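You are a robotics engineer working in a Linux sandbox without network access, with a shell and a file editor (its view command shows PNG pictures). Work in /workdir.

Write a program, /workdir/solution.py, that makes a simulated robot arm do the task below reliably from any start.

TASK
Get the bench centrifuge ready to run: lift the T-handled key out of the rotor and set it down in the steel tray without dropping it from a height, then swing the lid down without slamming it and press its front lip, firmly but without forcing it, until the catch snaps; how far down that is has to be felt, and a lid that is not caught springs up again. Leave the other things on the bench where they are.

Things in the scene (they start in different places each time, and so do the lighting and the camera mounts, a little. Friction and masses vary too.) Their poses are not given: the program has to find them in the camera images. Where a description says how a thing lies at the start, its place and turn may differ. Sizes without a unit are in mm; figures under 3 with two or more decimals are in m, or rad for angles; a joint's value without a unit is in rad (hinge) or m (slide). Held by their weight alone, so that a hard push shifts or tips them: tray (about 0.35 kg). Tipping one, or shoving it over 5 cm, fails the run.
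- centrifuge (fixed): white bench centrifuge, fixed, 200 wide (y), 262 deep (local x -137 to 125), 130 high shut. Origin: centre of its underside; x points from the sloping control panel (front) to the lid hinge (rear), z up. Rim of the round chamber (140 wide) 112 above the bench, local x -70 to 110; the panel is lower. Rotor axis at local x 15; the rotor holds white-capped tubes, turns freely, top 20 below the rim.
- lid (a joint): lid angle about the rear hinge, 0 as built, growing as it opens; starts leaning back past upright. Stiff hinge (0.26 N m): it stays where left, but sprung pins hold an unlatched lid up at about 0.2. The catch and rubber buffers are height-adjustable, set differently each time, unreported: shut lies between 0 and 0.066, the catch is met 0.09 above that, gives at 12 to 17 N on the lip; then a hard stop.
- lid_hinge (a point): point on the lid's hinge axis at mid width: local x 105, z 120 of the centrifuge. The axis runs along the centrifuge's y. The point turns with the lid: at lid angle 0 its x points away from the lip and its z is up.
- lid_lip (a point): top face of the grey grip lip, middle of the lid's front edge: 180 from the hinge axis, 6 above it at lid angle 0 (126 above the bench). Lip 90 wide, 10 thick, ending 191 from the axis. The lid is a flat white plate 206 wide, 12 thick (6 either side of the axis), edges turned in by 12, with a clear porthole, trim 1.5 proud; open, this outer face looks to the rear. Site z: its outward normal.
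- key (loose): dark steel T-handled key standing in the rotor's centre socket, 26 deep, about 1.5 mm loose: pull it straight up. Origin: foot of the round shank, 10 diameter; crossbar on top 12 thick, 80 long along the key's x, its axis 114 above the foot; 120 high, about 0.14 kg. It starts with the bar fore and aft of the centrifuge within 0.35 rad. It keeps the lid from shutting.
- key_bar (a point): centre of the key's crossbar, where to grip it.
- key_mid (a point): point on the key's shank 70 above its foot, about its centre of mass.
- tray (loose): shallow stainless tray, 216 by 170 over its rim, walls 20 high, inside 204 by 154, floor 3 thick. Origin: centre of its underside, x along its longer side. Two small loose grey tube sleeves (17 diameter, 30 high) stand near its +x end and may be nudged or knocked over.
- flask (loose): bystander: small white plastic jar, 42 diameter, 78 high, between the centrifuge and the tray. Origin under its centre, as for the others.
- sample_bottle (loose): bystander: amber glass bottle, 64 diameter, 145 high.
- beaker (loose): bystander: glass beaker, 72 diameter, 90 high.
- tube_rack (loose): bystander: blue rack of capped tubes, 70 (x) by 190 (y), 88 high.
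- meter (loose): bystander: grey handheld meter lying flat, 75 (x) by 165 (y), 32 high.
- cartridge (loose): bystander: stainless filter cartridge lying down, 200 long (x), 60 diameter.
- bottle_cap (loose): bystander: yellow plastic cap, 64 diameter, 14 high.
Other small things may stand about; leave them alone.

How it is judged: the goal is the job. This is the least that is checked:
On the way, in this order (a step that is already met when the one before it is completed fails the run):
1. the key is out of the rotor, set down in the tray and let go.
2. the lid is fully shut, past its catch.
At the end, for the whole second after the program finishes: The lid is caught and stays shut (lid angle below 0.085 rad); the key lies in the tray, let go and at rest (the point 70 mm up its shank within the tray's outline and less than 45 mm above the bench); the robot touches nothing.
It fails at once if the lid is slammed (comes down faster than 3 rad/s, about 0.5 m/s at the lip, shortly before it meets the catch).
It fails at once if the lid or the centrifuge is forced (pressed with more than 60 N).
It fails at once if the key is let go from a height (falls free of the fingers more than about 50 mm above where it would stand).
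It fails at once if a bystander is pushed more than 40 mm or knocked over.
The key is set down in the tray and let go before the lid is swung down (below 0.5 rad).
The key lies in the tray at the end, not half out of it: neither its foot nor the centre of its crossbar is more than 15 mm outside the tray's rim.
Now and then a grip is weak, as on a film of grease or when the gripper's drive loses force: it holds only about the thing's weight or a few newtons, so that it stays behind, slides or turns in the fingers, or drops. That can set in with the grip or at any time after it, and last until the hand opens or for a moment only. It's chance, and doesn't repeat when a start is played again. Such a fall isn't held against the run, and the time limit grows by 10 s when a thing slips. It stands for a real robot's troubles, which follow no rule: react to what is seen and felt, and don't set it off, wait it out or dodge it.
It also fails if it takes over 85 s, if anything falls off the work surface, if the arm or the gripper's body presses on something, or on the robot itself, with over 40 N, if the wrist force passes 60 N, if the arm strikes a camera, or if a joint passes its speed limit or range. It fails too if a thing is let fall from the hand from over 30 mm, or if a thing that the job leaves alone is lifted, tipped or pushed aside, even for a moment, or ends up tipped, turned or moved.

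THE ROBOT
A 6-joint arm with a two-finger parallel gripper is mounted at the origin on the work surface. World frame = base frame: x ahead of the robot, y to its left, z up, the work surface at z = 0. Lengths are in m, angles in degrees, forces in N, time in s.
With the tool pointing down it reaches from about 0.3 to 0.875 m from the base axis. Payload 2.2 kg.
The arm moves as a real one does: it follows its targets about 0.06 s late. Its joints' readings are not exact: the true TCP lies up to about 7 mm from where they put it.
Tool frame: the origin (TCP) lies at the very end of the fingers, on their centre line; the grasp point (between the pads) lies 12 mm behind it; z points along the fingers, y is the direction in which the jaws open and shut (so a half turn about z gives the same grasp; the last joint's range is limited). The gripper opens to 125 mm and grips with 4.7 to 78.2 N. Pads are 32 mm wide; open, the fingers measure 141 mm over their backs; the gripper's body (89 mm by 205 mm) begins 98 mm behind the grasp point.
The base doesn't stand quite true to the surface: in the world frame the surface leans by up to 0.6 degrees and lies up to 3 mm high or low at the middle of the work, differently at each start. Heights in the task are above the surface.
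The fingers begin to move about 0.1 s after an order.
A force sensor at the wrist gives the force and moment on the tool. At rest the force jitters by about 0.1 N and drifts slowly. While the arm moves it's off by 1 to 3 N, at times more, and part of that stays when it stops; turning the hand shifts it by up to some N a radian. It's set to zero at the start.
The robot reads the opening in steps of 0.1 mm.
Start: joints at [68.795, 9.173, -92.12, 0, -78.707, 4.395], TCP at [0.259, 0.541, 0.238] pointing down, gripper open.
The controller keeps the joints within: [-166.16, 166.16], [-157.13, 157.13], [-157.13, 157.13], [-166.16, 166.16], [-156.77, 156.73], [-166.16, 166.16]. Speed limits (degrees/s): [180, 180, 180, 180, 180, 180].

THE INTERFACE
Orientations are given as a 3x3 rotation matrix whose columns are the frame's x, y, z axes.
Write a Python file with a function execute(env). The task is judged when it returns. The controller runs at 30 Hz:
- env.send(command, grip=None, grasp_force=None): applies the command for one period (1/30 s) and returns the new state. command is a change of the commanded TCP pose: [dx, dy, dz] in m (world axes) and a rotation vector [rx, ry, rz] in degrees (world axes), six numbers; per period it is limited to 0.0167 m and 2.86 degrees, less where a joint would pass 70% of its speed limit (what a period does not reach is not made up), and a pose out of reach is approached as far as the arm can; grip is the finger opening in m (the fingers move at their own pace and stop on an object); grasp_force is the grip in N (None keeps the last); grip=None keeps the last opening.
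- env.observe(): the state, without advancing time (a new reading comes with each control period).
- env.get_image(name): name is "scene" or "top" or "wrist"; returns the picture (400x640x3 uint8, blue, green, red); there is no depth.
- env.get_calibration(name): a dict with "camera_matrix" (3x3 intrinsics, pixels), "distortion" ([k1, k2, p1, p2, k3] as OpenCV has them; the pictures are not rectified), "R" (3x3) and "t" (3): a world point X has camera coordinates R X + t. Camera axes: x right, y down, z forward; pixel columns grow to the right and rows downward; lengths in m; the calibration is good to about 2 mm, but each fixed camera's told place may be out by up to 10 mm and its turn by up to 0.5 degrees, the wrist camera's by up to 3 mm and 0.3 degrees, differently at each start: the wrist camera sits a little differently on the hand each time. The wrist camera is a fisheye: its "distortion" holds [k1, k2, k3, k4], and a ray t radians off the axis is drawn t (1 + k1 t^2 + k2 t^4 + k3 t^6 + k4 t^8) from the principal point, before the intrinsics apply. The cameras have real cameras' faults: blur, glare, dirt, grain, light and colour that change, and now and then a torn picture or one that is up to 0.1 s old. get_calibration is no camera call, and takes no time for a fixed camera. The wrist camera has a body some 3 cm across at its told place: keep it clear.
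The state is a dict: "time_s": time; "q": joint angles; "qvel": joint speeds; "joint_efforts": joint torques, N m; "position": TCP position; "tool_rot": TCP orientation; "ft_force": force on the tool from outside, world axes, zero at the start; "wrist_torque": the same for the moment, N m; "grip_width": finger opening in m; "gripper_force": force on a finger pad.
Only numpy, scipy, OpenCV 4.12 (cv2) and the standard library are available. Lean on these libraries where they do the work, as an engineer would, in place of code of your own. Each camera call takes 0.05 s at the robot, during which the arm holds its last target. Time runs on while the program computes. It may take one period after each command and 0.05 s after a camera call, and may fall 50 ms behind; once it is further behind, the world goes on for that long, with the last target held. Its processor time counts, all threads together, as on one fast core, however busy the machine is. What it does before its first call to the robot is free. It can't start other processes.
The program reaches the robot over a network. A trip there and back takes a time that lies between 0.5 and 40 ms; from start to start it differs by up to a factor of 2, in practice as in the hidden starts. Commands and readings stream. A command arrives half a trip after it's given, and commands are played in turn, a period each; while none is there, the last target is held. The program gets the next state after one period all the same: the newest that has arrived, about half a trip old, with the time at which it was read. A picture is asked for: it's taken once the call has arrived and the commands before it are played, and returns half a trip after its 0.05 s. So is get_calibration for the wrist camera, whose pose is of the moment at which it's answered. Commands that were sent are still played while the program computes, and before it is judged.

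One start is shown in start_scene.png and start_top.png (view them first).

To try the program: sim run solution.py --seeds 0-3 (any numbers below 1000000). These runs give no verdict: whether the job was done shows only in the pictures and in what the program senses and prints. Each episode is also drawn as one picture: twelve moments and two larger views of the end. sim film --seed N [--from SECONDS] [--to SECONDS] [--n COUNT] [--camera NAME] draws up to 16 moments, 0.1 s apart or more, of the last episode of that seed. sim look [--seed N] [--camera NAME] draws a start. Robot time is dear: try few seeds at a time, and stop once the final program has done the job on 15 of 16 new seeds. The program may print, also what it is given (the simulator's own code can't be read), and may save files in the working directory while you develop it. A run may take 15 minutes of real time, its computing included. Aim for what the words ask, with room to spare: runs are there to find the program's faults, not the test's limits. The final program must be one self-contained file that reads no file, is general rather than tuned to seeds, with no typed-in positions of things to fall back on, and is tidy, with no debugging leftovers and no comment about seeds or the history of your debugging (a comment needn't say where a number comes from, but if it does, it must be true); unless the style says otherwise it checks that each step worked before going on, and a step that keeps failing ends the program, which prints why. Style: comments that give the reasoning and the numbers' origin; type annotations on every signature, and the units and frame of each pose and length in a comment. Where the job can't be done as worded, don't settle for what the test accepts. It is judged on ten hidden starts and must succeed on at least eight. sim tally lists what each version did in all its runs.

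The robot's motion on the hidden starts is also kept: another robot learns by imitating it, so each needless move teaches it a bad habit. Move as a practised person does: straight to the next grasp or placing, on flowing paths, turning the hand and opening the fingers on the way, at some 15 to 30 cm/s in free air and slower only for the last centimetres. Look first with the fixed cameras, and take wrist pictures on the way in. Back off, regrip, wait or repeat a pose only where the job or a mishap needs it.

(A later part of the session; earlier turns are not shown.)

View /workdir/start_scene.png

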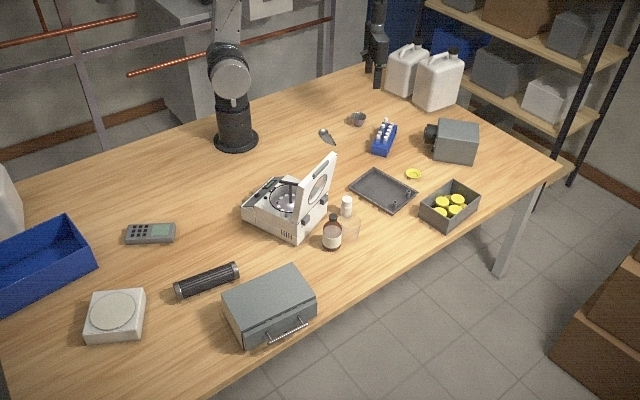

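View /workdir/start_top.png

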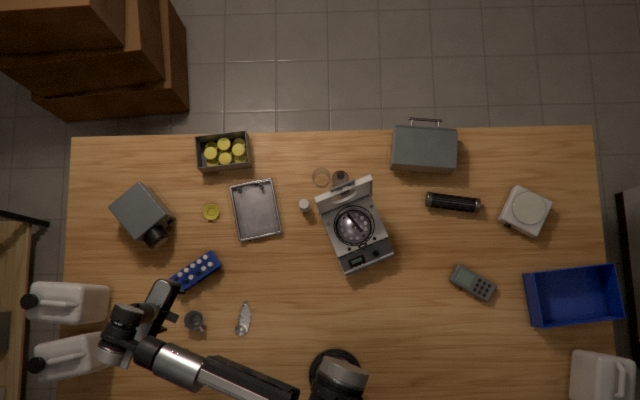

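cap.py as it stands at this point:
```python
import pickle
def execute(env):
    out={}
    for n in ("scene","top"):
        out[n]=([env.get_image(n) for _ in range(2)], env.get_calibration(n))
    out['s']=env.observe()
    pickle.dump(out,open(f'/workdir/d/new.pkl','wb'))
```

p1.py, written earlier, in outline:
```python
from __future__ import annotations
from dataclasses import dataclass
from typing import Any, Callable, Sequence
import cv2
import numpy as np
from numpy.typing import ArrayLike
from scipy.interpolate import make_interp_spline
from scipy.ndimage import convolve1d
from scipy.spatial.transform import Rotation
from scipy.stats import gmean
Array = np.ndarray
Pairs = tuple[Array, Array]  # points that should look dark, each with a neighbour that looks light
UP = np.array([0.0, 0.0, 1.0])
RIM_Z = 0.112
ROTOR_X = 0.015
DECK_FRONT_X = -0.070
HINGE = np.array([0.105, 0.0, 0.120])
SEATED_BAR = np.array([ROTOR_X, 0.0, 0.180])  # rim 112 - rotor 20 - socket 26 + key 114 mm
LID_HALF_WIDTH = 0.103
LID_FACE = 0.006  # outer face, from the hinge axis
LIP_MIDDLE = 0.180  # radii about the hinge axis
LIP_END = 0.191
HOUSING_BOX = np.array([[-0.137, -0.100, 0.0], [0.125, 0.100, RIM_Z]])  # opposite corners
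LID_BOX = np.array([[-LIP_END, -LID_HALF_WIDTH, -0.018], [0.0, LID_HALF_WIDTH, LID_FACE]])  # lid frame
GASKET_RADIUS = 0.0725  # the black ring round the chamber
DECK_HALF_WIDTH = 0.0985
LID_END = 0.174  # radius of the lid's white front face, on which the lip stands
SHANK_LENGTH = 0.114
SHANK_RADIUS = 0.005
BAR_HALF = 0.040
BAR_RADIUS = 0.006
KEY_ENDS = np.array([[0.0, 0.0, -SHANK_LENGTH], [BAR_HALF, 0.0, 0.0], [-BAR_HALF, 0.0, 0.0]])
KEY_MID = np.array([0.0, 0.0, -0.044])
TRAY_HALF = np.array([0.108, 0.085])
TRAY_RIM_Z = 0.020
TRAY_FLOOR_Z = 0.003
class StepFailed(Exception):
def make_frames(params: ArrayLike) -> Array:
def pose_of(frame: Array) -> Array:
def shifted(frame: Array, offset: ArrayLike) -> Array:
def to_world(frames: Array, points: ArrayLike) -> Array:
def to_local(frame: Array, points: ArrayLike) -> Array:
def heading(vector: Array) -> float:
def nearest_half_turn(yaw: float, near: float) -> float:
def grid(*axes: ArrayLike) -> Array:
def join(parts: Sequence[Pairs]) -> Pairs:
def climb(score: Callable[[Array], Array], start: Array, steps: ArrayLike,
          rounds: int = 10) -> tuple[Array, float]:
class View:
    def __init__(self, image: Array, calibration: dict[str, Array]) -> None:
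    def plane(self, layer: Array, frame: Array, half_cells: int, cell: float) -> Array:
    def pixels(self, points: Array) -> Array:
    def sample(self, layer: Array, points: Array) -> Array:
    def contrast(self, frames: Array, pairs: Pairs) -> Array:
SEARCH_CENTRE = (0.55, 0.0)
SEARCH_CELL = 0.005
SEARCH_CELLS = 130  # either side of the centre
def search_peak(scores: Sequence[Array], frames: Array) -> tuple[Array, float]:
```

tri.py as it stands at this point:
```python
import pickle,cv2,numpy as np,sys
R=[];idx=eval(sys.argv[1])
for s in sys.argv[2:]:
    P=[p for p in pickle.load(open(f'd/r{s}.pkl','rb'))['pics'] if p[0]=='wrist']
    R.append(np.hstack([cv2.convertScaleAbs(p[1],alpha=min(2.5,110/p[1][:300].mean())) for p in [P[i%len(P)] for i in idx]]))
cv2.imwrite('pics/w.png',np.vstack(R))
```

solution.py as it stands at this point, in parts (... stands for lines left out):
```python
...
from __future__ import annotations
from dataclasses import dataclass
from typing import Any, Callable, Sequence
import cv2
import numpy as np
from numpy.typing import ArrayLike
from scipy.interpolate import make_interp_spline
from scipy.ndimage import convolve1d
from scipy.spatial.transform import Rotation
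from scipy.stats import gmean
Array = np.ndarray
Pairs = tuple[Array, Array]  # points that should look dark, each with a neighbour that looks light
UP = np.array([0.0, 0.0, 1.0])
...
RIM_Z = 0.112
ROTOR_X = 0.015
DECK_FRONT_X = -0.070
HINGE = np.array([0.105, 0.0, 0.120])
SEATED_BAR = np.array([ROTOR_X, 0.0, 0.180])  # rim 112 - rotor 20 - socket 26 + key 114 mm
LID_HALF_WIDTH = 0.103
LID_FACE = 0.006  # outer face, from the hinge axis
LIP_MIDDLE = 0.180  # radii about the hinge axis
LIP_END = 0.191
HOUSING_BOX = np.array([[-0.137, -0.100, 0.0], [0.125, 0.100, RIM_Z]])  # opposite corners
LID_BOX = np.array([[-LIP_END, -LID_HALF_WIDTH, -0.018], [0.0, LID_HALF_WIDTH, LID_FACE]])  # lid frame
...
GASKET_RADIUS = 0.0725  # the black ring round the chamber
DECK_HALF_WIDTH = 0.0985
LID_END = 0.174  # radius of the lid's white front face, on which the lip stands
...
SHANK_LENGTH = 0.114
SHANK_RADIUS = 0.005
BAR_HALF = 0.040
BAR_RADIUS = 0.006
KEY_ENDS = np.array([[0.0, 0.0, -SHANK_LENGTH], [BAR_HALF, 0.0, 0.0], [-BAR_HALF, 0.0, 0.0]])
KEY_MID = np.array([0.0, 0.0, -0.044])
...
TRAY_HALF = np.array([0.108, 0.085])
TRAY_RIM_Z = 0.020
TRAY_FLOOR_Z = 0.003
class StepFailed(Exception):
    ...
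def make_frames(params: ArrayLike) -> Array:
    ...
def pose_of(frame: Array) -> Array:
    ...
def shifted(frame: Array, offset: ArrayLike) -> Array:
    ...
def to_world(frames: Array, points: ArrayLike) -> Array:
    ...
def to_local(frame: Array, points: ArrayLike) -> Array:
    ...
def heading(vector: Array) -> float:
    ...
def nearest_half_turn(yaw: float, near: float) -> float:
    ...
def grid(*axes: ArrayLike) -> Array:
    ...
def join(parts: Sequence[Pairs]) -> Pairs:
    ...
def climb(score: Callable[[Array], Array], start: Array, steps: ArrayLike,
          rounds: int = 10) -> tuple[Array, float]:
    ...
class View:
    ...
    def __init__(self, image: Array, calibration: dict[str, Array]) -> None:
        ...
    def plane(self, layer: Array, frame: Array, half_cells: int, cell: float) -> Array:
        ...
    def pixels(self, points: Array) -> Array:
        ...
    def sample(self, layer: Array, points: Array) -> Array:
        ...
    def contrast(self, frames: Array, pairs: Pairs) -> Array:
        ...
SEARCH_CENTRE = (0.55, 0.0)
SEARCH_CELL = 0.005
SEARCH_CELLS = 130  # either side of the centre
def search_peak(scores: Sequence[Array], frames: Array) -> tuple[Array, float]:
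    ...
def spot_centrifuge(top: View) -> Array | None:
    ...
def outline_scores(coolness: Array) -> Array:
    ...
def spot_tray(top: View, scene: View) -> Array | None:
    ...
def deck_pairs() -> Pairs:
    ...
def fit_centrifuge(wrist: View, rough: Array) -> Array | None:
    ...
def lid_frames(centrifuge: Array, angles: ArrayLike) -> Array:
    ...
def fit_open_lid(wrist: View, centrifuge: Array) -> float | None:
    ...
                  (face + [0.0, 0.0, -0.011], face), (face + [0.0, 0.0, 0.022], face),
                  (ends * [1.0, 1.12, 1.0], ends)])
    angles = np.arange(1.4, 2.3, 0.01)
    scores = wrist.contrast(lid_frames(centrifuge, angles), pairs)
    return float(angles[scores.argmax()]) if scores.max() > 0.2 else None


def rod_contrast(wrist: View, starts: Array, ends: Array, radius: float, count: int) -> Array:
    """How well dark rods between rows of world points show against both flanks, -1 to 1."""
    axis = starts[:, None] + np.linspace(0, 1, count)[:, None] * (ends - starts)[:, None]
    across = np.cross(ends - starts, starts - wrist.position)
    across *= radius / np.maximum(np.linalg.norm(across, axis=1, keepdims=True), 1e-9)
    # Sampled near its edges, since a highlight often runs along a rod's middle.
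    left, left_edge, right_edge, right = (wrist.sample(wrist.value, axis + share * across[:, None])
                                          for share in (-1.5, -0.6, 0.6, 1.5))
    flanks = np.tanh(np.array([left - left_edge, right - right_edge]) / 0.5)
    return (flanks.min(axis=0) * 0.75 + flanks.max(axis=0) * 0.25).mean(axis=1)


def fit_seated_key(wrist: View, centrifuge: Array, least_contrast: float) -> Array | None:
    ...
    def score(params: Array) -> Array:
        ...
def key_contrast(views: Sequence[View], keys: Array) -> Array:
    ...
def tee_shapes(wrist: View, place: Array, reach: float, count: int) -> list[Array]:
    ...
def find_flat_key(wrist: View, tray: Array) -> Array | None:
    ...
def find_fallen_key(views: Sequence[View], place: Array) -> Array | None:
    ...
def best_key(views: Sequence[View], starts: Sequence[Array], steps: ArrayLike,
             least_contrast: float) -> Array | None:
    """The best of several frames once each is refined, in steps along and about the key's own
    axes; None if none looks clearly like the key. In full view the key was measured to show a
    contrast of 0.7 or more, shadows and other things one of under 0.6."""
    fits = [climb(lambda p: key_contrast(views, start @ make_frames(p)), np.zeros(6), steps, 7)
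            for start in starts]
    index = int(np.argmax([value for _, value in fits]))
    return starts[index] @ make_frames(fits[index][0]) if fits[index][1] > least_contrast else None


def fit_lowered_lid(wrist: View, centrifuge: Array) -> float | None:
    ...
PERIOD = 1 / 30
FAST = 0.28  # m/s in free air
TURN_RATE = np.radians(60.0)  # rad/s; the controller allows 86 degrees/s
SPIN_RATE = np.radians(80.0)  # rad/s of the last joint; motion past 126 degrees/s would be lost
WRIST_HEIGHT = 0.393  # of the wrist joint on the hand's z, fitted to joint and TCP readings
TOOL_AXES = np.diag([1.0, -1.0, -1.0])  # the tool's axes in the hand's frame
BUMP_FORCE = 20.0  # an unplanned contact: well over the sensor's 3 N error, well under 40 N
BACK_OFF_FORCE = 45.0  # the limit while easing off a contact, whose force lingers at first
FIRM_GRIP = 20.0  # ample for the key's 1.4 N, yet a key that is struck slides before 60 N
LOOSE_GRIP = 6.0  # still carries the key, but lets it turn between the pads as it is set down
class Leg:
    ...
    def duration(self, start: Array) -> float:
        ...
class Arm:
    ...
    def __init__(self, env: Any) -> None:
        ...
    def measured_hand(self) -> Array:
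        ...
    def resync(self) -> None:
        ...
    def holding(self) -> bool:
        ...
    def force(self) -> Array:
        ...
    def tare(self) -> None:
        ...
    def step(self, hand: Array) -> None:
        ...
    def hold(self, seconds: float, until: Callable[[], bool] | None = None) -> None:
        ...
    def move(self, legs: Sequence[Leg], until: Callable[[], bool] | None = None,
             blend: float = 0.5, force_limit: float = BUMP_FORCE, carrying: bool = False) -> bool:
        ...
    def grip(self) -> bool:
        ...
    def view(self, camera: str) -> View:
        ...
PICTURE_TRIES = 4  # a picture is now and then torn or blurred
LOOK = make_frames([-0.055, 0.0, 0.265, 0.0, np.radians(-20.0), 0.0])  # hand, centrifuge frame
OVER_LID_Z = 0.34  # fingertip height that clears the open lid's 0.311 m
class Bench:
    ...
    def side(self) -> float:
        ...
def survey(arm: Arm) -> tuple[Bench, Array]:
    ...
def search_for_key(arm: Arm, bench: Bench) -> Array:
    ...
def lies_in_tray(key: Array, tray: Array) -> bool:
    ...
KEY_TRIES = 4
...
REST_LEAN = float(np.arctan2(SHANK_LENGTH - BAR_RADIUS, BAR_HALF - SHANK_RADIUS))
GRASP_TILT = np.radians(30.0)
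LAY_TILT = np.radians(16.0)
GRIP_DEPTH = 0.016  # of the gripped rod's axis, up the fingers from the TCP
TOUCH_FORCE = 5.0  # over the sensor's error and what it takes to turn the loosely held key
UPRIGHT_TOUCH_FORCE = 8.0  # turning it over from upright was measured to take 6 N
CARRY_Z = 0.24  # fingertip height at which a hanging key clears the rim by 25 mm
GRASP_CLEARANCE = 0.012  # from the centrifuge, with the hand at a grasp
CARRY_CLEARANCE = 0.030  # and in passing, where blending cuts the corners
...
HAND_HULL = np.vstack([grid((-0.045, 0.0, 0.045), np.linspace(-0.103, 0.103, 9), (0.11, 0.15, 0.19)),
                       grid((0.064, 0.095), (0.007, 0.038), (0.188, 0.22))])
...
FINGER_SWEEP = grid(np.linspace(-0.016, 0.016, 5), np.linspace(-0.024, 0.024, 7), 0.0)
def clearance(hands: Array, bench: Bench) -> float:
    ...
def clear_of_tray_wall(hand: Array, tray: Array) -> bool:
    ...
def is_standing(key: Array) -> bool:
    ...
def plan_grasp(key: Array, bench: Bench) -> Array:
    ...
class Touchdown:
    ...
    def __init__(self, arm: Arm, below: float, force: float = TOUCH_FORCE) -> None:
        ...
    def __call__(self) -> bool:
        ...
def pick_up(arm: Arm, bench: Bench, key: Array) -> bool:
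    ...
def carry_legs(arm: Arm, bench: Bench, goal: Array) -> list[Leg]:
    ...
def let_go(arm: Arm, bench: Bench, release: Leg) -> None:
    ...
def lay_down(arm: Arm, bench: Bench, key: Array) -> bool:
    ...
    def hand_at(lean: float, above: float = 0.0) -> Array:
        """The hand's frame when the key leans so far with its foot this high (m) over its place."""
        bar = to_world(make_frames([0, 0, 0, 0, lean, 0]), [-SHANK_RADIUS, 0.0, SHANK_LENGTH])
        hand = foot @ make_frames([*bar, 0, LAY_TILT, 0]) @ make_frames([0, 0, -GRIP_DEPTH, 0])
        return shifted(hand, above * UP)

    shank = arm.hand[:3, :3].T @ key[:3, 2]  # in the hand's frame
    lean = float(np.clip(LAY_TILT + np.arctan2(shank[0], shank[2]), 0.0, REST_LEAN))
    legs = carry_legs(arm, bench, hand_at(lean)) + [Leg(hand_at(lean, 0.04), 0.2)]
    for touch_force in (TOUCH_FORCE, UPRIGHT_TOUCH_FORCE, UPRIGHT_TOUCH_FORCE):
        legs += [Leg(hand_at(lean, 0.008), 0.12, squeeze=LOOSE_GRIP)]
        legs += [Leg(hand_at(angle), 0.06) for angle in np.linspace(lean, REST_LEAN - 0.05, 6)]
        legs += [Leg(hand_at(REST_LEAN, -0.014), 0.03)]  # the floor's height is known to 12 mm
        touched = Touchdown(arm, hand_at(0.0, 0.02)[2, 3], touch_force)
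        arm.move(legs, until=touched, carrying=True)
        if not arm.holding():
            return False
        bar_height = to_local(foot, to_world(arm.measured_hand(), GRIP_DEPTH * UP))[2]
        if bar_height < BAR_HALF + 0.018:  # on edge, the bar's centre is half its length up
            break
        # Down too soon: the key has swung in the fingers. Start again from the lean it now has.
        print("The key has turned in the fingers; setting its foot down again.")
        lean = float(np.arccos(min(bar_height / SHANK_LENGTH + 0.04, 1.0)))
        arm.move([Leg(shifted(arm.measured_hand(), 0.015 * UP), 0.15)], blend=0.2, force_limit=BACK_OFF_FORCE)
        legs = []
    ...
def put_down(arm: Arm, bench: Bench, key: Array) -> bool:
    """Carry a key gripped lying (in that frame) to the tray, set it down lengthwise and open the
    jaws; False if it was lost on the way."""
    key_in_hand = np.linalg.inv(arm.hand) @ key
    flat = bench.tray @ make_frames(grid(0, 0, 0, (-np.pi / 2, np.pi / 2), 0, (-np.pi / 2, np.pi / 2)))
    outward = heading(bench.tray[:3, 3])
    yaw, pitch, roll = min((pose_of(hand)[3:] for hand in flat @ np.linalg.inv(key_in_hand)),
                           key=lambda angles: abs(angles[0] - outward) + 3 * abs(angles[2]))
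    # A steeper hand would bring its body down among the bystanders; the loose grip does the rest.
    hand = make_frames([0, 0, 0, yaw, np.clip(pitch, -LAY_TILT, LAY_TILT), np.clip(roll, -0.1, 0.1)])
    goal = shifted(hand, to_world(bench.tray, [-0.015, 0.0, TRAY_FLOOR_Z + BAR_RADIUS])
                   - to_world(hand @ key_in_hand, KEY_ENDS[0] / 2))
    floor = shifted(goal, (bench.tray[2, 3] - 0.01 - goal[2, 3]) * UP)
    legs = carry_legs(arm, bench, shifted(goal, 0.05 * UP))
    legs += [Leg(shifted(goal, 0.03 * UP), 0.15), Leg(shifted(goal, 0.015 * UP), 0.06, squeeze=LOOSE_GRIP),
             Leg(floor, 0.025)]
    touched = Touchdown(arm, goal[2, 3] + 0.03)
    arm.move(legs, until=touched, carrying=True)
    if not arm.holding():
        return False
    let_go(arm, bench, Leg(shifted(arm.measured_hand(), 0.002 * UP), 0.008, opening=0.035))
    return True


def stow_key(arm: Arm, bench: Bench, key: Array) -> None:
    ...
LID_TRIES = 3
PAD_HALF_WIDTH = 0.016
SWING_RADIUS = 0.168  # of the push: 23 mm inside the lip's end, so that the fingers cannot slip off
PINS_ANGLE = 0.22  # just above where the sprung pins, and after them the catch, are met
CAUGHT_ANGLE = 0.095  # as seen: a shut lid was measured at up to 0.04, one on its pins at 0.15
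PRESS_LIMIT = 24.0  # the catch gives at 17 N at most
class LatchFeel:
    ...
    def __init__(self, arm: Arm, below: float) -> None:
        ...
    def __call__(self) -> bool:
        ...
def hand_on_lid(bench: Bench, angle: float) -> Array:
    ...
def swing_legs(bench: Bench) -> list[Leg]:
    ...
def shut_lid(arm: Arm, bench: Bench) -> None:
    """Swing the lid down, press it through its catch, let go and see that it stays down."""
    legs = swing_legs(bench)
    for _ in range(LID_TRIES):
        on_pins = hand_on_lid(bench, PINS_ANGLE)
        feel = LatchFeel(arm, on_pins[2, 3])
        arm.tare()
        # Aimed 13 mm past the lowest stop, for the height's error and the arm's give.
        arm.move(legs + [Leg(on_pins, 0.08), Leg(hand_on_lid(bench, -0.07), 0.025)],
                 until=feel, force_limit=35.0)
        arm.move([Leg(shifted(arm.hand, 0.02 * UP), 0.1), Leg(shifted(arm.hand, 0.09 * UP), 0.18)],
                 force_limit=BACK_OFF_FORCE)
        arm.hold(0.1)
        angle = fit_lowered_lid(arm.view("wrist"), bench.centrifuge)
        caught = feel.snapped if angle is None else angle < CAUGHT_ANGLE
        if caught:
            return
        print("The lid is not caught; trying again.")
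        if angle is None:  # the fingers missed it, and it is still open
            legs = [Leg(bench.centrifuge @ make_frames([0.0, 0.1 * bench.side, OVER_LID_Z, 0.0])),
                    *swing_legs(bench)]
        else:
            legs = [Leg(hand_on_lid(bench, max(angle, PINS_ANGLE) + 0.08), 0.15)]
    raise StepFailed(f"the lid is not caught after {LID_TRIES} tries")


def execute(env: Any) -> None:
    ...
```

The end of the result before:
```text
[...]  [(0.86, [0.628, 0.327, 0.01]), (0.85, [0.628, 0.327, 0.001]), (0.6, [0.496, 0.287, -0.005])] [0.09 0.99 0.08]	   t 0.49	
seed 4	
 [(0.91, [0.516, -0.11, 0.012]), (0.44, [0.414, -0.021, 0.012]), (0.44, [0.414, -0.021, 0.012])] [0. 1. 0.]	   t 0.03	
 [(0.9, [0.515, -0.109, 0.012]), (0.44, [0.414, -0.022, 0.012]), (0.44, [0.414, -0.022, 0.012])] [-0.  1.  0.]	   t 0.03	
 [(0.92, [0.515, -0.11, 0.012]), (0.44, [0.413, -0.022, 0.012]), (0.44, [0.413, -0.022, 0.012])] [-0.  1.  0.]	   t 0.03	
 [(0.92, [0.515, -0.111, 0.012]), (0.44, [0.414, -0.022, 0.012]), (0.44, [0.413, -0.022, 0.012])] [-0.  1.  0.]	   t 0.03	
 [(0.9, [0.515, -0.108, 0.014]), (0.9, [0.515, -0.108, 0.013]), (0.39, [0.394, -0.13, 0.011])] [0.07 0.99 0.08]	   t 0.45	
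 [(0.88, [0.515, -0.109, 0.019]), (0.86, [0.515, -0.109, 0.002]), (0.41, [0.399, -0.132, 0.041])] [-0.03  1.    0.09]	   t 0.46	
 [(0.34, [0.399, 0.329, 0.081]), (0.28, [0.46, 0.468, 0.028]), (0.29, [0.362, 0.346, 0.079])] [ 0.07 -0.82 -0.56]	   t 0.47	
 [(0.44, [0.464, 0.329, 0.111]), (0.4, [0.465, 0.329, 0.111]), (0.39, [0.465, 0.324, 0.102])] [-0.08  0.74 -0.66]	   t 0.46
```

```bash
cd /workdir; python3 - <<'E'
def rep(a,b):
    global s
    assert a in s,a
    s=s.replace(a,b)
s=open('p1.py').read()
rep('''In full view the key was measured to show a
    contrast of 0.7 or more, shadows and other things one of under 0.6."""''','''In full view the key was measured to show a
    contrast of about 0.7 to 0.95; shadows and other things seldom reach 0.5."""''')
rep('''def rod_contrast(wrist: View, starts''','''def rod_contrast(wrist: View, starts''')
open('p1.py','w').write(s)
s=open('p3.py').read()
rep('''        print("The lid is not caught; trying again.")''','''        print("The lid is not caught; trying again.")''')
rep('''Leg(shifted(goal, 0.03 * UP), 0.15), Leg(shifted(goal, 0.015 * UP), 0.06, squeeze=LOOSE_GRIP),
             Leg(floor, 0.025)]''','''Leg(shifted(goal, 0.03 * UP), 0.15),
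             Leg(shifted(goal, 0.015 * UP), 0.06, squeeze=LOOSE_GRIP), Leg(floor, 0.025)]''')
rep("0.015 * UP), 0.15)], blend=0.2,","0.015 * UP), 0.15)],\n                 blend=0.2,")
open('p3.py','w').write(s)
E
cat p1.py p2.py p3.py | grep -v DBG > solution.py; sed -n '/^def carry_legs/,$p' solution.py; sim run solution.py --seeds 200-215 | grep -v printed
```

```text
def carry_legs(arm: Arm, bench: Bench, goal: Array) -> list[Leg]:
    """The way from the grasp to over the goal (a frame of the hand): straight up, gently while the
    key may be in its socket, sideways out from before the open lid, and on. The lowest and
    shortest route that clears the lid is taken, or else the one that clears it best."""
    start = arm.hand
    lifted = shifted(start, (bench.centrifuge[2, 3] + CARRY_Z - start[2, 3]) * UP)
    start_y = bench.side * to_local(bench.centrifuge, start[:3, 3])[1]
    routes = []
    for height, out in grid((0.10, 0.15), (0.15, 0.20, 0.25)):
        stops = [pose_of(lifted), pose_of(shifted(goal, height * UP))]
        if out > start_y:
            beside = lifted[:3, 3] + bench.side * (out - start_y) * bench.centrifuge[:3, 1]
            share = (out - start_y) / (out - start_y + np.linalg.norm(stops[1][:3] - beside))
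            stops.insert(1, np.r_[beside, (1 - share) * stops[0][3:] + share * stops[1][3:]])
        gap = clearance(make_frames(np.linspace(stops[-2], stops[-1], 20)), bench)
        routes.append((min(gap, CARRY_CLEARANCE), stops[1:]))
    _, stops = max(routes, key=lambda route: route[0])
    return [Leg(shifted(start, 0.03 * UP), 0.1), Leg(lifted, 0.2), *map(Leg, make_frames(stops))]


def let_go(arm: Arm, bench: Bench, release: Leg) -> None:
    """Run the leg that opens the jaws, and go on up to where the whole tray is in view."""
    arm.step(arm.measured_hand())  # stop pressing
    overlook = bench.tray @ make_frames([0.0, 0.025 * bench.side, 0.17, 0.0, 0.2, 0.0])
    arm.move([release, Leg(shifted(release.hand, 0.03 * UP), 0.12), Leg(overlook, 0.22, opening=0.08)],
             force_limit=BACK_OFF_FORCE)


def lay_down(arm: Arm, bench: Bench, key: Array) -> bool:
    """Carry a key gripped standing (in that frame) to the tray, lay it flat and open the jaws;
    False if it was lost on the way."""
    # It is set on edge to one side of the tray, short of the sleeves, and tipped slightly so that
    # it will sink towards the middle. The far side keeps the gripper's body away from the lid, the
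    # more so where a hand at the tray's centre would be close to it.
    sink = -bench.side  # sign of the tray's y
    cramped = clearance(shifted(bench.tray, 0.03 * UP), bench) < 0.06
    off_centre = 0.044 if cramped else 0.034
    foot = bench.tray @ make_frames([-0.070, -off_centre * sink, TRAY_FLOOR_Z, 0.0, 0.0, -0.1 * sink])

    def hand_at(lean: float, above: float = 0.0) -> Array:
        """The hand's frame when the key leans so far with its foot this high (m) over its place."""
        bar = to_world(make_frames([0, 0, 0, 0, lean, 0]), [-SHANK_RADIUS, 0.0, SHANK_LENGTH])
        hand = foot @ make_frames([*bar, 0, LAY_TILT, 0]) @ make_frames([0, 0, -GRIP_DEPTH, 0])
        return shifted(hand, above * UP)

    shank = arm.hand[:3, :3].T @ key[:3, 2]  # in the hand's frame
    lean = float(np.clip(LAY_TILT + np.arctan2(shank[0], shank[2]), 0.0, REST_LEAN))
    legs = carry_legs(arm, bench, hand_at(lean)) + [Leg(hand_at(lean, 0.04), 0.2)]
    for touch_force in (TOUCH_FORCE, UPRIGHT_TOUCH_FORCE, UPRIGHT_TOUCH_FORCE):
        legs += [Leg(hand_at(lean, 0.008), 0.12, squeeze=LOOSE_GRIP)]
        legs += [Leg(hand_at(angle), 0.06) for angle in np.linspace(lean, REST_LEAN - 0.05, 6)]
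        legs += [Leg(hand_at(REST_LEAN, -0.014), 0.03)]  # the floor's height is known to 12 mm
        touched = Touchdown(arm, hand_at(0.0, 0.02)[2, 3], touch_force)
        arm.move(legs, until=touched, carrying=True)
        if not arm.holding():
            return False
        bar_height = to_local(foot, to_world(arm.measured_hand(), GRIP_DEPTH * UP))[2]
        if bar_height < BAR_HALF + 0.018:  # on edge, the bar's centre is half its length up
            break
        # Down too soon: the key has swung in the fingers. Start again from the lean it now has.
        print("The key has turned in the fingers; setting its foot down again.")
        lean = float(np.arccos(min(bar_height / SHANK_LENGTH + 0.04, 1.0)))
        arm.move([Leg(shifted(arm.measured_hand(), 0.015 * UP), 0.15)],
                 blend=0.2, force_limit=BACK_OFF_FORCE)
        legs = []
    else:
        raise StepFailed("the key will not lie down in the tray")

    # One finger stays put while the other draws back, and the key sinks down along that one.
    arm.opening = 2 * BAR_RADIUS + 0.002
    aside = shifted(arm.measured_hand(), 0.03 * sink * bench.tray[:3, 1])
    let_go(arm, bench, Leg(aside, 0.045, opening=0.08))
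    return True


def put_down(arm: Arm, bench: Bench, key: Array) -> bool:
    """Carry a key gripped lying (in that frame) to the tray, set it down lengthwise and open the
    jaws; False if it was lost on the way."""
    key_in_hand = np.linalg.inv(arm.hand) @ key
    flat = bench.tray @ make_frames(grid(0, 0, 0, (-np.pi / 2, np.pi / 2), 0, (-np.pi / 2, np.pi / 2)))
    outward = heading(bench.tray[:3, 3])
    yaw, pitch, roll = min((pose_of(hand)[3:] for hand in flat @ np.linalg.inv(key_in_hand)),
                           key=lambda angles: abs(angles[0] - outward) + 3 * abs(angles[2]))
    # A steeper hand would bring its body down among the bystanders; the loose grip does the rest.
    hand = make_frames([0, 0, 0, yaw, np.clip(pitch, -LAY_TILT, LAY_TILT), np.clip(roll, -0.1, 0.1)])
    goal = shifted(hand, to_world(bench.tray, [-0.015, 0.0, TRAY_FLOOR_Z + BAR_RADIUS])
                   - to_world(hand @ key_in_hand, KEY_ENDS[0] / 2))
    floor = shifted(goal, (bench.tray[2, 3] - 0.01 - goal[2, 3]) * UP)
    legs = carry_legs(arm, bench, shifted(goal, 0.05 * UP))
    legs += [Leg(shifted(goal, 0.03 * UP), 0.15),
             Leg(shifted(goal, 0.015 * UP), 0.06, squeeze=LOOSE_GRIP), Leg(floor, 0.025)]
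    touched = Touchdown(arm, goal[2, 3] + 0.03)
    arm.move(legs, until=touched, carrying=True)
    if not arm.holding():
        return False
    let_go(arm, bench, Leg(shifted(arm.measured_hand(), 0.002 * UP), 0.008, opening=0.035))
    return True


def stow_key(arm: Arm, bench: Bench, key: Array) -> None:
    """Move the key from its frame into the tray, going after it whenever it slips."""
    for _ in range(KEY_TRIES):
        set_down = lay_down if is_standing(key) else put_down
        if pick_up(arm, bench, key) and set_down(arm, bench, key):
            for _ in range(PICTURE_TRIES):
                seen = find_flat_key(arm.view("wrist"), bench.tray)
                if seen is not None and lies_in_tray(seen, bench.tray):
                    return
        print("The key is neither held nor seen in the tray; looking for it.")
        key = search_for_key(arm, bench)
        if lies_in_tray(key, bench.tray):
            return
    raise StepFailed(f"the key is not in the tray after {KEY_TRIES} tries")


# ----------------------------------------------------------------------------------- the lid

LID_TRIES = 3
PAD_HALF_WIDTH = 0.016
SWING_RADIUS = 0.168  # of the push: 23 mm inside the lip's end, so that the fingers cannot slip off
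PINS_ANGLE = 0.22  # just above where the sprung pins, and after them the catch, are met
CAUGHT_ANGLE = 0.095  # as seen: a shut lid was measured at up to 0.04, one on its pins at 0.15
PRESS_LIMIT = 24.0  # the catch gives at 17 N at most


class LatchFeel:
    """Ends the press. The force rises at the catch, falls as it snaps, and rises again at the
    hard stop; should the snap go unnoticed, the press ends at its force limit."""

    def __init__(self, arm: Arm, below: float) -> None:
        self.arm, self.below = arm, below  # TCP height (m) from which the catch may be met
        self.peak, self.trough = 0.0, np.inf
        self.snapped = False

    def __call__(self) -> bool:
        if self.arm.state["position"][2] > self.below:
            return False
        push = float(self.arm.force()[2])
        self.peak = max(self.peak, push)
        # The pins alone push with about 5 N; the weakest catch was measured at 9.5 N.
        self.snapped |= self.peak > 8.5 and push < self.peak - 5.0
        if self.snapped:
            self.trough = min(self.trough, push)
        return push > min(self.trough + 6.0, PRESS_LIMIT)


def hand_on_lid(bench: Bench, angle: float) -> Array:
    """The upright hand's frame with the front edge of its fingertips on the lid's outer face. On
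    the way down they slide out from the plate to just past the middle of the lip."""
    radius = np.interp(angle, [0.4, 1.3], [LIP_MIDDLE + 0.004, SWING_RADIUS])
    contact = to_world(lid_frames(np.eye(4), angle)[0], [-radius, 0.0, LID_FACE])
    return bench.centrifuge @ make_frames([contact[0] + PAD_HALF_WIDTH, 0.0, contact[2], 0.0])


def swing_legs(bench: Bench) -> list[Leg]:
    """Past the open lid's corner and in behind it, closing the fingers on the way, then round its
    arc at about 1 rad/s, a third of what counts as slamming."""
    top = to_world(lid_frames(np.eye(4), bench.lid_angle)[0], [-LIP_END, 0.0, LID_FACE])
    behind = top[0] + PAD_HALF_WIDTH + 0.028  # centrifuge frame, like the lid's top
    corner, hook = bench.centrifuge @ make_frames([[behind, 0.16 * bench.side, top[2] + 0.025, 0.0],
                                                   [behind, 0.015 * bench.side, top[2] - 0.022, 0.0]])
    return [Leg(corner, opening=0.0, squeeze=FIRM_GRIP), Leg(hook), Leg(hand_on_lid(bench, 1.5), 0.12),
            *(Leg(hand_on_lid(bench, angle), 0.18) for angle in np.linspace(1.4, 0.3, 12))]


def shut_lid(arm: Arm, bench: Bench) -> None:
    """Swing the lid down, press it through its catch, let go and see that it stays down."""
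    legs = swing_legs(bench)
    for _ in range(LID_TRIES):
        on_pins = hand_on_lid(bench, PINS_ANGLE)
        feel = LatchFeel(arm, on_pins[2, 3])
        arm.tare()
        # Aimed 13 mm past the lowest stop, for the height's error and the arm's give.
        arm.move(legs + [Leg(on_pins, 0.08), Leg(hand_on_lid(bench, -0.07), 0.025)],
                 until=feel, force_limit=35.0)
        arm.move([Leg(shifted(arm.hand, 0.02 * UP), 0.1), Leg(shifted(arm.hand, 0.09 * UP), 0.18)],
                 force_limit=BACK_OFF_FORCE)
        arm.hold(0.1)
        angle = fit_lowered_lid(arm.view("wrist"), bench.centrifuge)
        caught = feel.snapped if angle is None else angle < CAUGHT_ANGLE
        if caught:
            return
        print("The lid is not caught; trying again.")
        if angle is None:  # the fingers missed it, and it is still open
            legs = [Leg(bench.centrifuge @ make_frames([0.0, 0.1 * bench.side, OVER_LID_Z, 0.0])),
                    *swing_legs(bench)]
        else:
            legs = [Leg(hand_on_lid(bench, max(angle, PINS_ANGLE) + 0.08), 0.15)]
    raise StepFailed(f"the lid is not caught after {LID_TRIES} tries")


def execute(env: Any) -> None:
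    """Do the job, or stop and print why it cannot be done."""
    arm = Arm(env)
    try:
        bench, key = survey(arm)
        stow_key(arm, bench, key)
        shut_lid(arm, bench)
    except StepFailed as failure:
        print(f"Stopped: {failure}.")
    else:
        print("Done: the key lies in the tray and the lid is caught.")
seed 200: ran (19.12 s, 0.19 s of it while the program computed)
  peaks (forces smoothed over 0.04 s; joint_speed as a share of its limit): {'wrist_N': 15.38, 'joint_speed': 0.39}
    Done: the key lies in the tray and the lid is caught.
seed 201: ran (18.67 s, 0.19 s of it while the program computed)
  peaks (forces smoothed over 0.04 s; joint_speed as a share of its limit): {'wrist_N': 24.28, 'joint_speed': 0.48}
    Done: the key lies in the tray and the lid is caught.
seed 202: ran (18.92 s, 0.18 s of it while the program computed)
  peaks (forces smoothed over 0.04 s; joint_speed as a share of its limit): {'wrist_N': 17.02, 'joint_speed': 0.26}
    Done: the key lies in the tray and the lid is caught.
seed 203: ran (2.33 s, 0.57 s of it while the program computed)
  peaks (forces smoothed over 0.04 s; joint_speed as a share of its limit): {'wrist_N': 0.88, 'joint_speed': 0.0}
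    Stopped: the fixed cameras do not show both the centrifuge and the tray.
seed 204: ran (18.57 s, 0.13 s of it while the program computed)
  peaks (forces smoothed over 0.04 s; joint_speed as a share of its limit): {'wrist_N': 15.65, 'joint_speed': 0.52}
    Done: the key lies in the tray and the lid is caught.
seed 205: ran (20.25 s, 0.19 s of it while the program computed)
  peaks (forces smoothed over 0.04 s; joint_speed as a share of its limit): {'wrist_N': 21.89, 'joint_speed': 0.26}
    Done: the key lies in the tray and the lid is caught.
seed 206: ran (22.88 s, 0.2 s of it while the program computed)
  peaks (forces smoothed over 0.04 s; joint_speed as a share of its limit): {'wrist_N': 20.99, 'joint_speed': 0.41}
    The key is neither held nor seen in the tray; looking for it.
    Done: the key lies in the tray and the lid is caught.
seed 207: ran (18.67 s, 0.18 s of it while the program computed)
  peaks (forces smoothed over 0.04 s; joint_speed as a share of its limit): {'wrist_N': 16.07, 'joint_speed': 0.25}
    Done: the key lies in the tray and the lid is caught.
seed 208: ran (18.51 s, 0.17 s of it while the program computed)
  peaks (forces smoothed over 0.04 s; joint_speed as a share of its limit): {'wrist_N': 17.17, 'joint_speed': 0.49}
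    Done: the key lies in the tray and the lid is caught.
seed 209: ran (19.42 s, 0.17 s of it while the program computed)
  peaks (forces smoothed over 0.04 s; joint_speed as a share of its limit): {'wrist_N': 18.29, 'joint_speed': 0.51}
    Done: the key lies in the tray and the lid is caught.
seed 210: ran (20.55 s, 0.21 s of it while the program computed)
  peaks (forces smoothed over 0.04 s; joint_speed as a share of its limit): {'wrist_N': 23.33, 'joint_speed': 0.43}
    Done: the key lies in the tray and the lid is caught.
seed 211: ran (23.23 s, 0.11 s of it while the program computed)
  peaks (forces smoothed over 0.04 s; joint_speed as a share of its limit): {'wrist_N': 23.92, 'joint_speed': 0.4}
    The key is neither held nor seen in the tray; looking for it.
    Done: the key lies in the tray and the lid is caught.
seed 212: ran (20.58 s, 0.18 s of it while the program computed)
  peaks (forces smoothed over 0.04 s; joint_speed as a share of its limit): {'wrist_N': 16.15, 'joint_speed': 0.36}
    Done: the key lies in the tray and the lid is caught.
seed 213: ran (18.07 s, 0.17 s of it while the program computed)
  peaks (forces smoothed over 0.04 s; joint_speed as a share of its limit): {'wrist_N': 17.96, 'joint_speed': 0.3}
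    Done: the key lies in the tray and the lid is caught.
seed 214: ran (18.83 s, 0.19 s of it while the program computed)
  peaks (forces smoothed over 0.04 s; joint_speed as a share of its limit): {'wrist_N': 15.56, 'joint_speed': 0.44}
    Done: the key lies in the tray and the lid is caught.
seed 215: ran (18.51 s, 0.17 s of it while the program computed)
  peaks (forces smoothed over 0.04 s; joint_speed as a share of its limit): {'wrist_N': 18.44, 'joint_speed': 0.34}
    Done: the key lies in the tray and the lid is caught.
seed 200 drawn, picture: /workdir/pics/film_66_200.png
seed 201 drawn, picture: /workdir/pics/film_66_201.png
seed 202 drawn, picture: /workdir/pics/film_66_202.png
seed 204 drawn, picture: /workdir/pics/film_66_204.png
seed 205 drawn, picture: /workdir/pics/film_66_205.png
seed 206 drawn, picture: /workdir/pics/film_66_206.png
seed 207 drawn, picture: /workdir/pics/film_66_207.png
seed 208 drawn, picture: /workdir/pics/film_66_208.png
seed 209 drawn, picture: /workdir/pics/film_66_209.png
seed 210 drawn, picture: /workdir/pics/film_66_210.png
seed 211 drawn, picture: /workdir/pics/film_66_211.png
seed 212 drawn, picture: /workdir/pics/film_66_212.png
seed 213 drawn, picture: /workdir/pics/film_66_213.png
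seed 214 drawn, picture: /workdir/pics/film_66_214.png
seed 215 drawn, picture: /workdir/pics/film_66_215.png
16 run
```

```bash
cd /workdir; sim run cap.py --seeds 203 | head -1; mv d/new.pkl d/s203.pkl; python3 - <<'E'
from p1 import *
import pickle
d=pickle.load(open('d/s203.pkl','rb'));T,S=[View(d[n][0][0],d[n][1]) for n in('top','scene')];print(spot_centrifuge(T),spot_tray(T,S))
A=cv2.resize(np.hstack([d[n][0][0] for n in('top','scene')]),None,fx=1.5,fy=1.5,interpolation=2)
B=cv2.resize(np.hstack([cv2.imread(f'pics/film_66_{s}.png') for s in(206,211)]),None,fx=.8,fy=.8)
cv2.imwrite('pics/w.png',np.vstack([A,B]))
E
sim film --seed 206 --from 4 --to 11 --n 12 --camera wrist
```

View /workdir/pics/w.png

```text
seed 203: ran (1.52 s)
DBG spot 0.66
DBG tray 0.28 second 0.27
[[ 0.90630779  0.42261826  0.          0.42367882]
 [-0.42261826  0.90630779  0.          0.20234366]
 [ 0.          0.          1.          0.        ]
 [ 0.          0.          0.          1.        ]] None
picture: /workdir/pics/part_4_206.png
```

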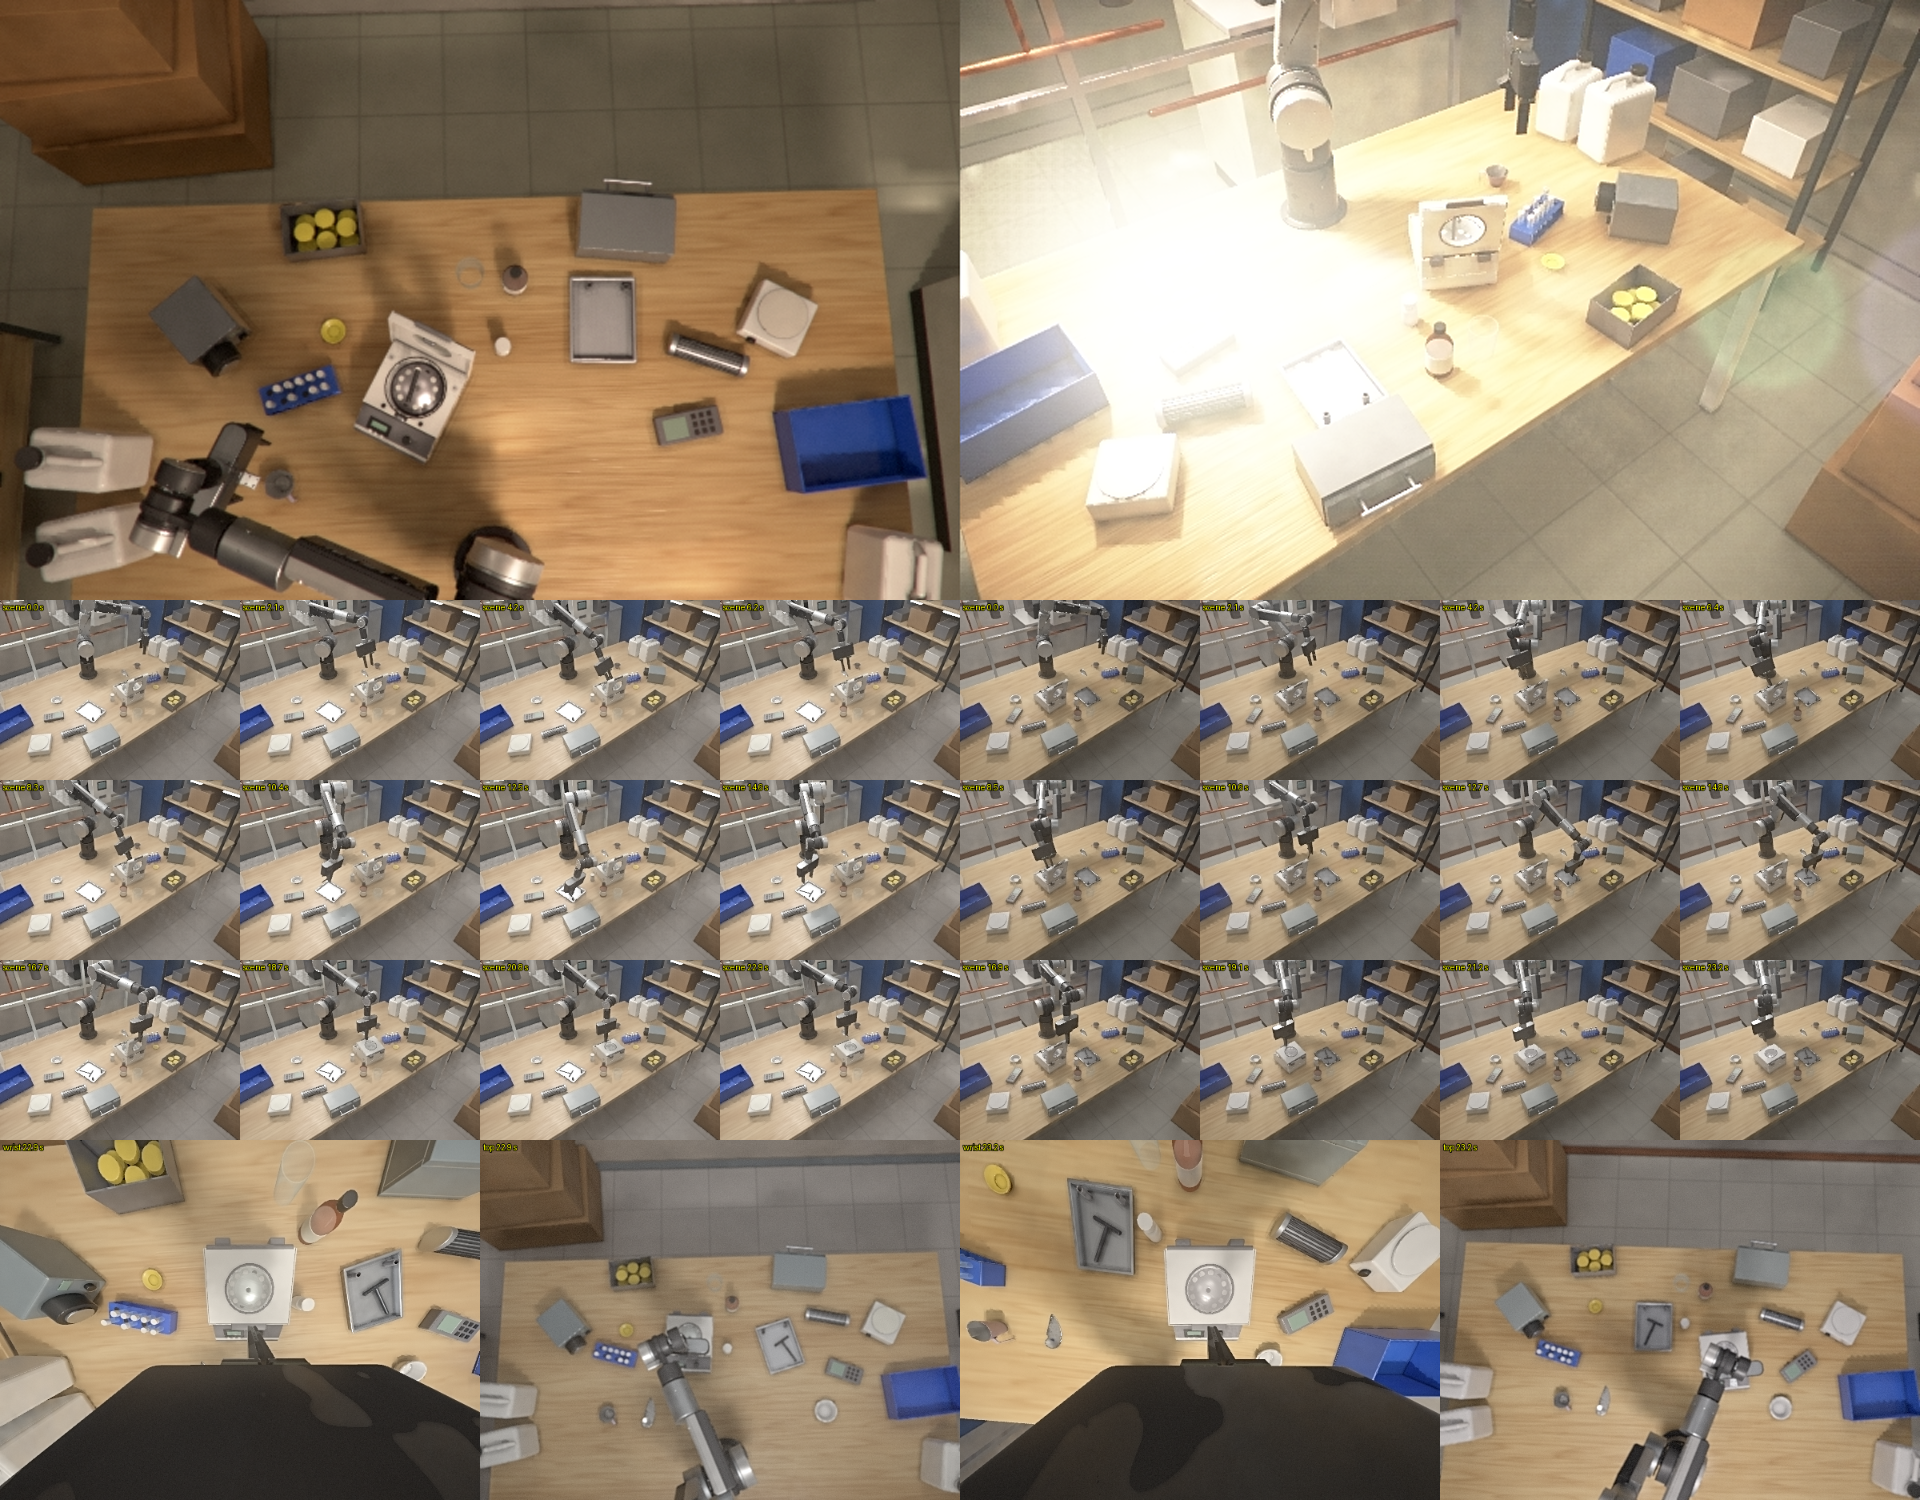

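```bash
cd /workdir; python3 - <<'E' | paste -s | sed 's/seed/\nseed/g; s/DBG //g'
from p1 import *
import p1,pickle
f=lambda F:None if F is None else pose_of(F)[[0,1,3]].round(3)
for s,k in (('6b',4),('10e',4),('9c',3),('13d',3),('11f',4),(4,7),(0,7)):
    P=pickle.load(open(f'd/r{s}.pkl','rb'))['pics'];V=[View(p[1],p[2]) for p in P];T,S,W=V[0],V[1],V[k];print('seed',s,P[k][3]['position'].round(2))
    c0=spot_centrifuge(T);c=fit_centrifuge(V[2],c0);print(f(c),f(spot_centrifuge(W)));print('seed  ')
    print(f(shifted(spot_tray(T,S),(c-c0)[:3,3])),f(spot_tray(W,T)),f(spot_tray(W,S)))
    im=P[0][1].copy();X=P[0][2]['R']@(c0[:3,3]+.1*UP)+P[0][2]['t'];u=P[0][2]['camera_matrix']@X;m=np.zeros((400,640),'f4');cv2.circle(m,(int(u[0]/u[2]),int(u[1]/u[2])),80,1,-1);im=np.clip(im+300*cv2.GaussianBlur(m,(0,0),30)[...,None],0,255).astype('u1')
    print('seed  blinded');B=View(im,P[0][2]);spot_centrifuge(B);spot_tray(B,S)
E
```

```text

seed 6b [ 0.35 -0.11  0.35]	spot 0.64	fit [-0.0037  0.0112  0.0054 -0.05  ] 0.81	spot 0.46	[ 0.418  0.138 -0.137] [ 0.417  0.142 -0.087]	
seed  	tray 0.64 second 0.29	tray 0.88 second 0.39	tray 0.66 second 0.33	[ 0.516 -0.176 -0.087] [ 0.52  -0.173 -0.087] [ 0.52  -0.173 -0.087]	
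seed  blinded	spot 0.46	tray 0.46 second 0.29	
seed 10e [ 0.43 -0.03  0.34]	spot 0.65	fit [-0.0026  0.0002  0.0009  0.05  ] 0.82	spot 0.49	[ 0.495  0.193 -0.125] [ 0.492  0.196 -0.087]	
seed  	tray 0.81 second 0.28	tray 0.92 second 0.34	tray 0.82 second 0.26	[ 0.531 -0.226  0.175] [ 0.538 -0.22   0.175] [ 0.537 -0.221  0.262]	
seed  blinded	spot 0.44	tray 0.76 second 0.28	
seed 9c [0.37 0.06 0.34]	spot 0.69	fit [-0.0131  0.0068  0.0021  0.0273] 0.79	spot 0.5	[ 0.45  -0.103  0.289] [0.672 0.603 0.436]	
seed  	tray 0.73 second 0.27	tray 0.89 second 0.29	tray 0.78 second 0.28	[0.561 0.217 0.262] [0.555 0.214 0.262] [0.555 0.214 0.262]	
seed  blinded	spot 0.39	tray 0.52 second 0.27	
seed 13d [0.47 0.01 0.34]	spot 0.63	fit [-0.0146 -0.0086  0.0023  0.0328] 0.81	spot 0.44	[ 0.487 -0.289 -0.404] [ 0.479 -0.727 -0.96 ]	
seed  	tray 0.6 second 0.26	tray 0.7 second 0.26	tray 0.74 second 0.26	[ 0.505  0.337 -0.262] [ 0.499  0.33  -0.262] [ 0.499  0.33  -0.262]	
seed  blinded	spot 0.48	tray 0.6 second 0.24	
seed 11f [ 0.33 -0.1   0.34]	spot 0.68	fit [ 0.0054  0.0043 -0.0042  0.0016] 0.79	spot 0.48	[ 0.419  0.088 -0.173] [ 0.005 -0.175  0.873]	
seed  	tray 0.64 second 0.26	tray 0.76 second 0.33	tray 0.78 second 0.29	[ 0.49  -0.259 -0.175] [ 0.49  -0.253 -0.175] [ 0.49  -0.253 -0.175]	
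seed  blinded	spot 0.42	tray 0.31 second 0.25	
seed 4 [ 0.4  -0.03  0.34]	spot 0.52	fit [0.0018 0.0054 0.0025 0.0391] 0.84	spot 0.45	[ 0.488  0.278 -0.397] [ 0.198  0.31  -1.047]	
seed  	tray 0.72 second 0.27	tray 0.91 second 0.37	tray 0.75 second 0.3	[ 0.493 -0.112 -0.175] [ 0.496 -0.107 -0.175] [ 0.496 -0.107 -0.175]	
seed  blinded	spot 0.4	tray 0.63 second 0.27	
seed 0 [ 0.53 -0.11  0.34]	spot 0.63	fit [-0.0134 -0.0019  0.0042  0.0469] 0.75	spot 0.44	[ 0.469  0.146 -0.04 ] [ 0.166 -0.165  0.698]	
seed  	tray 0.71 second 0.3	tray 0.91 second 0.35	tray 0.74 second 0.33	[ 0.613 -0.19   0.087] [ 0.617 -0.181  0.175] [ 0.617 -0.181  0.175]	
seed  blinded	spot 0.42	tray 0.58 second 0.29
```

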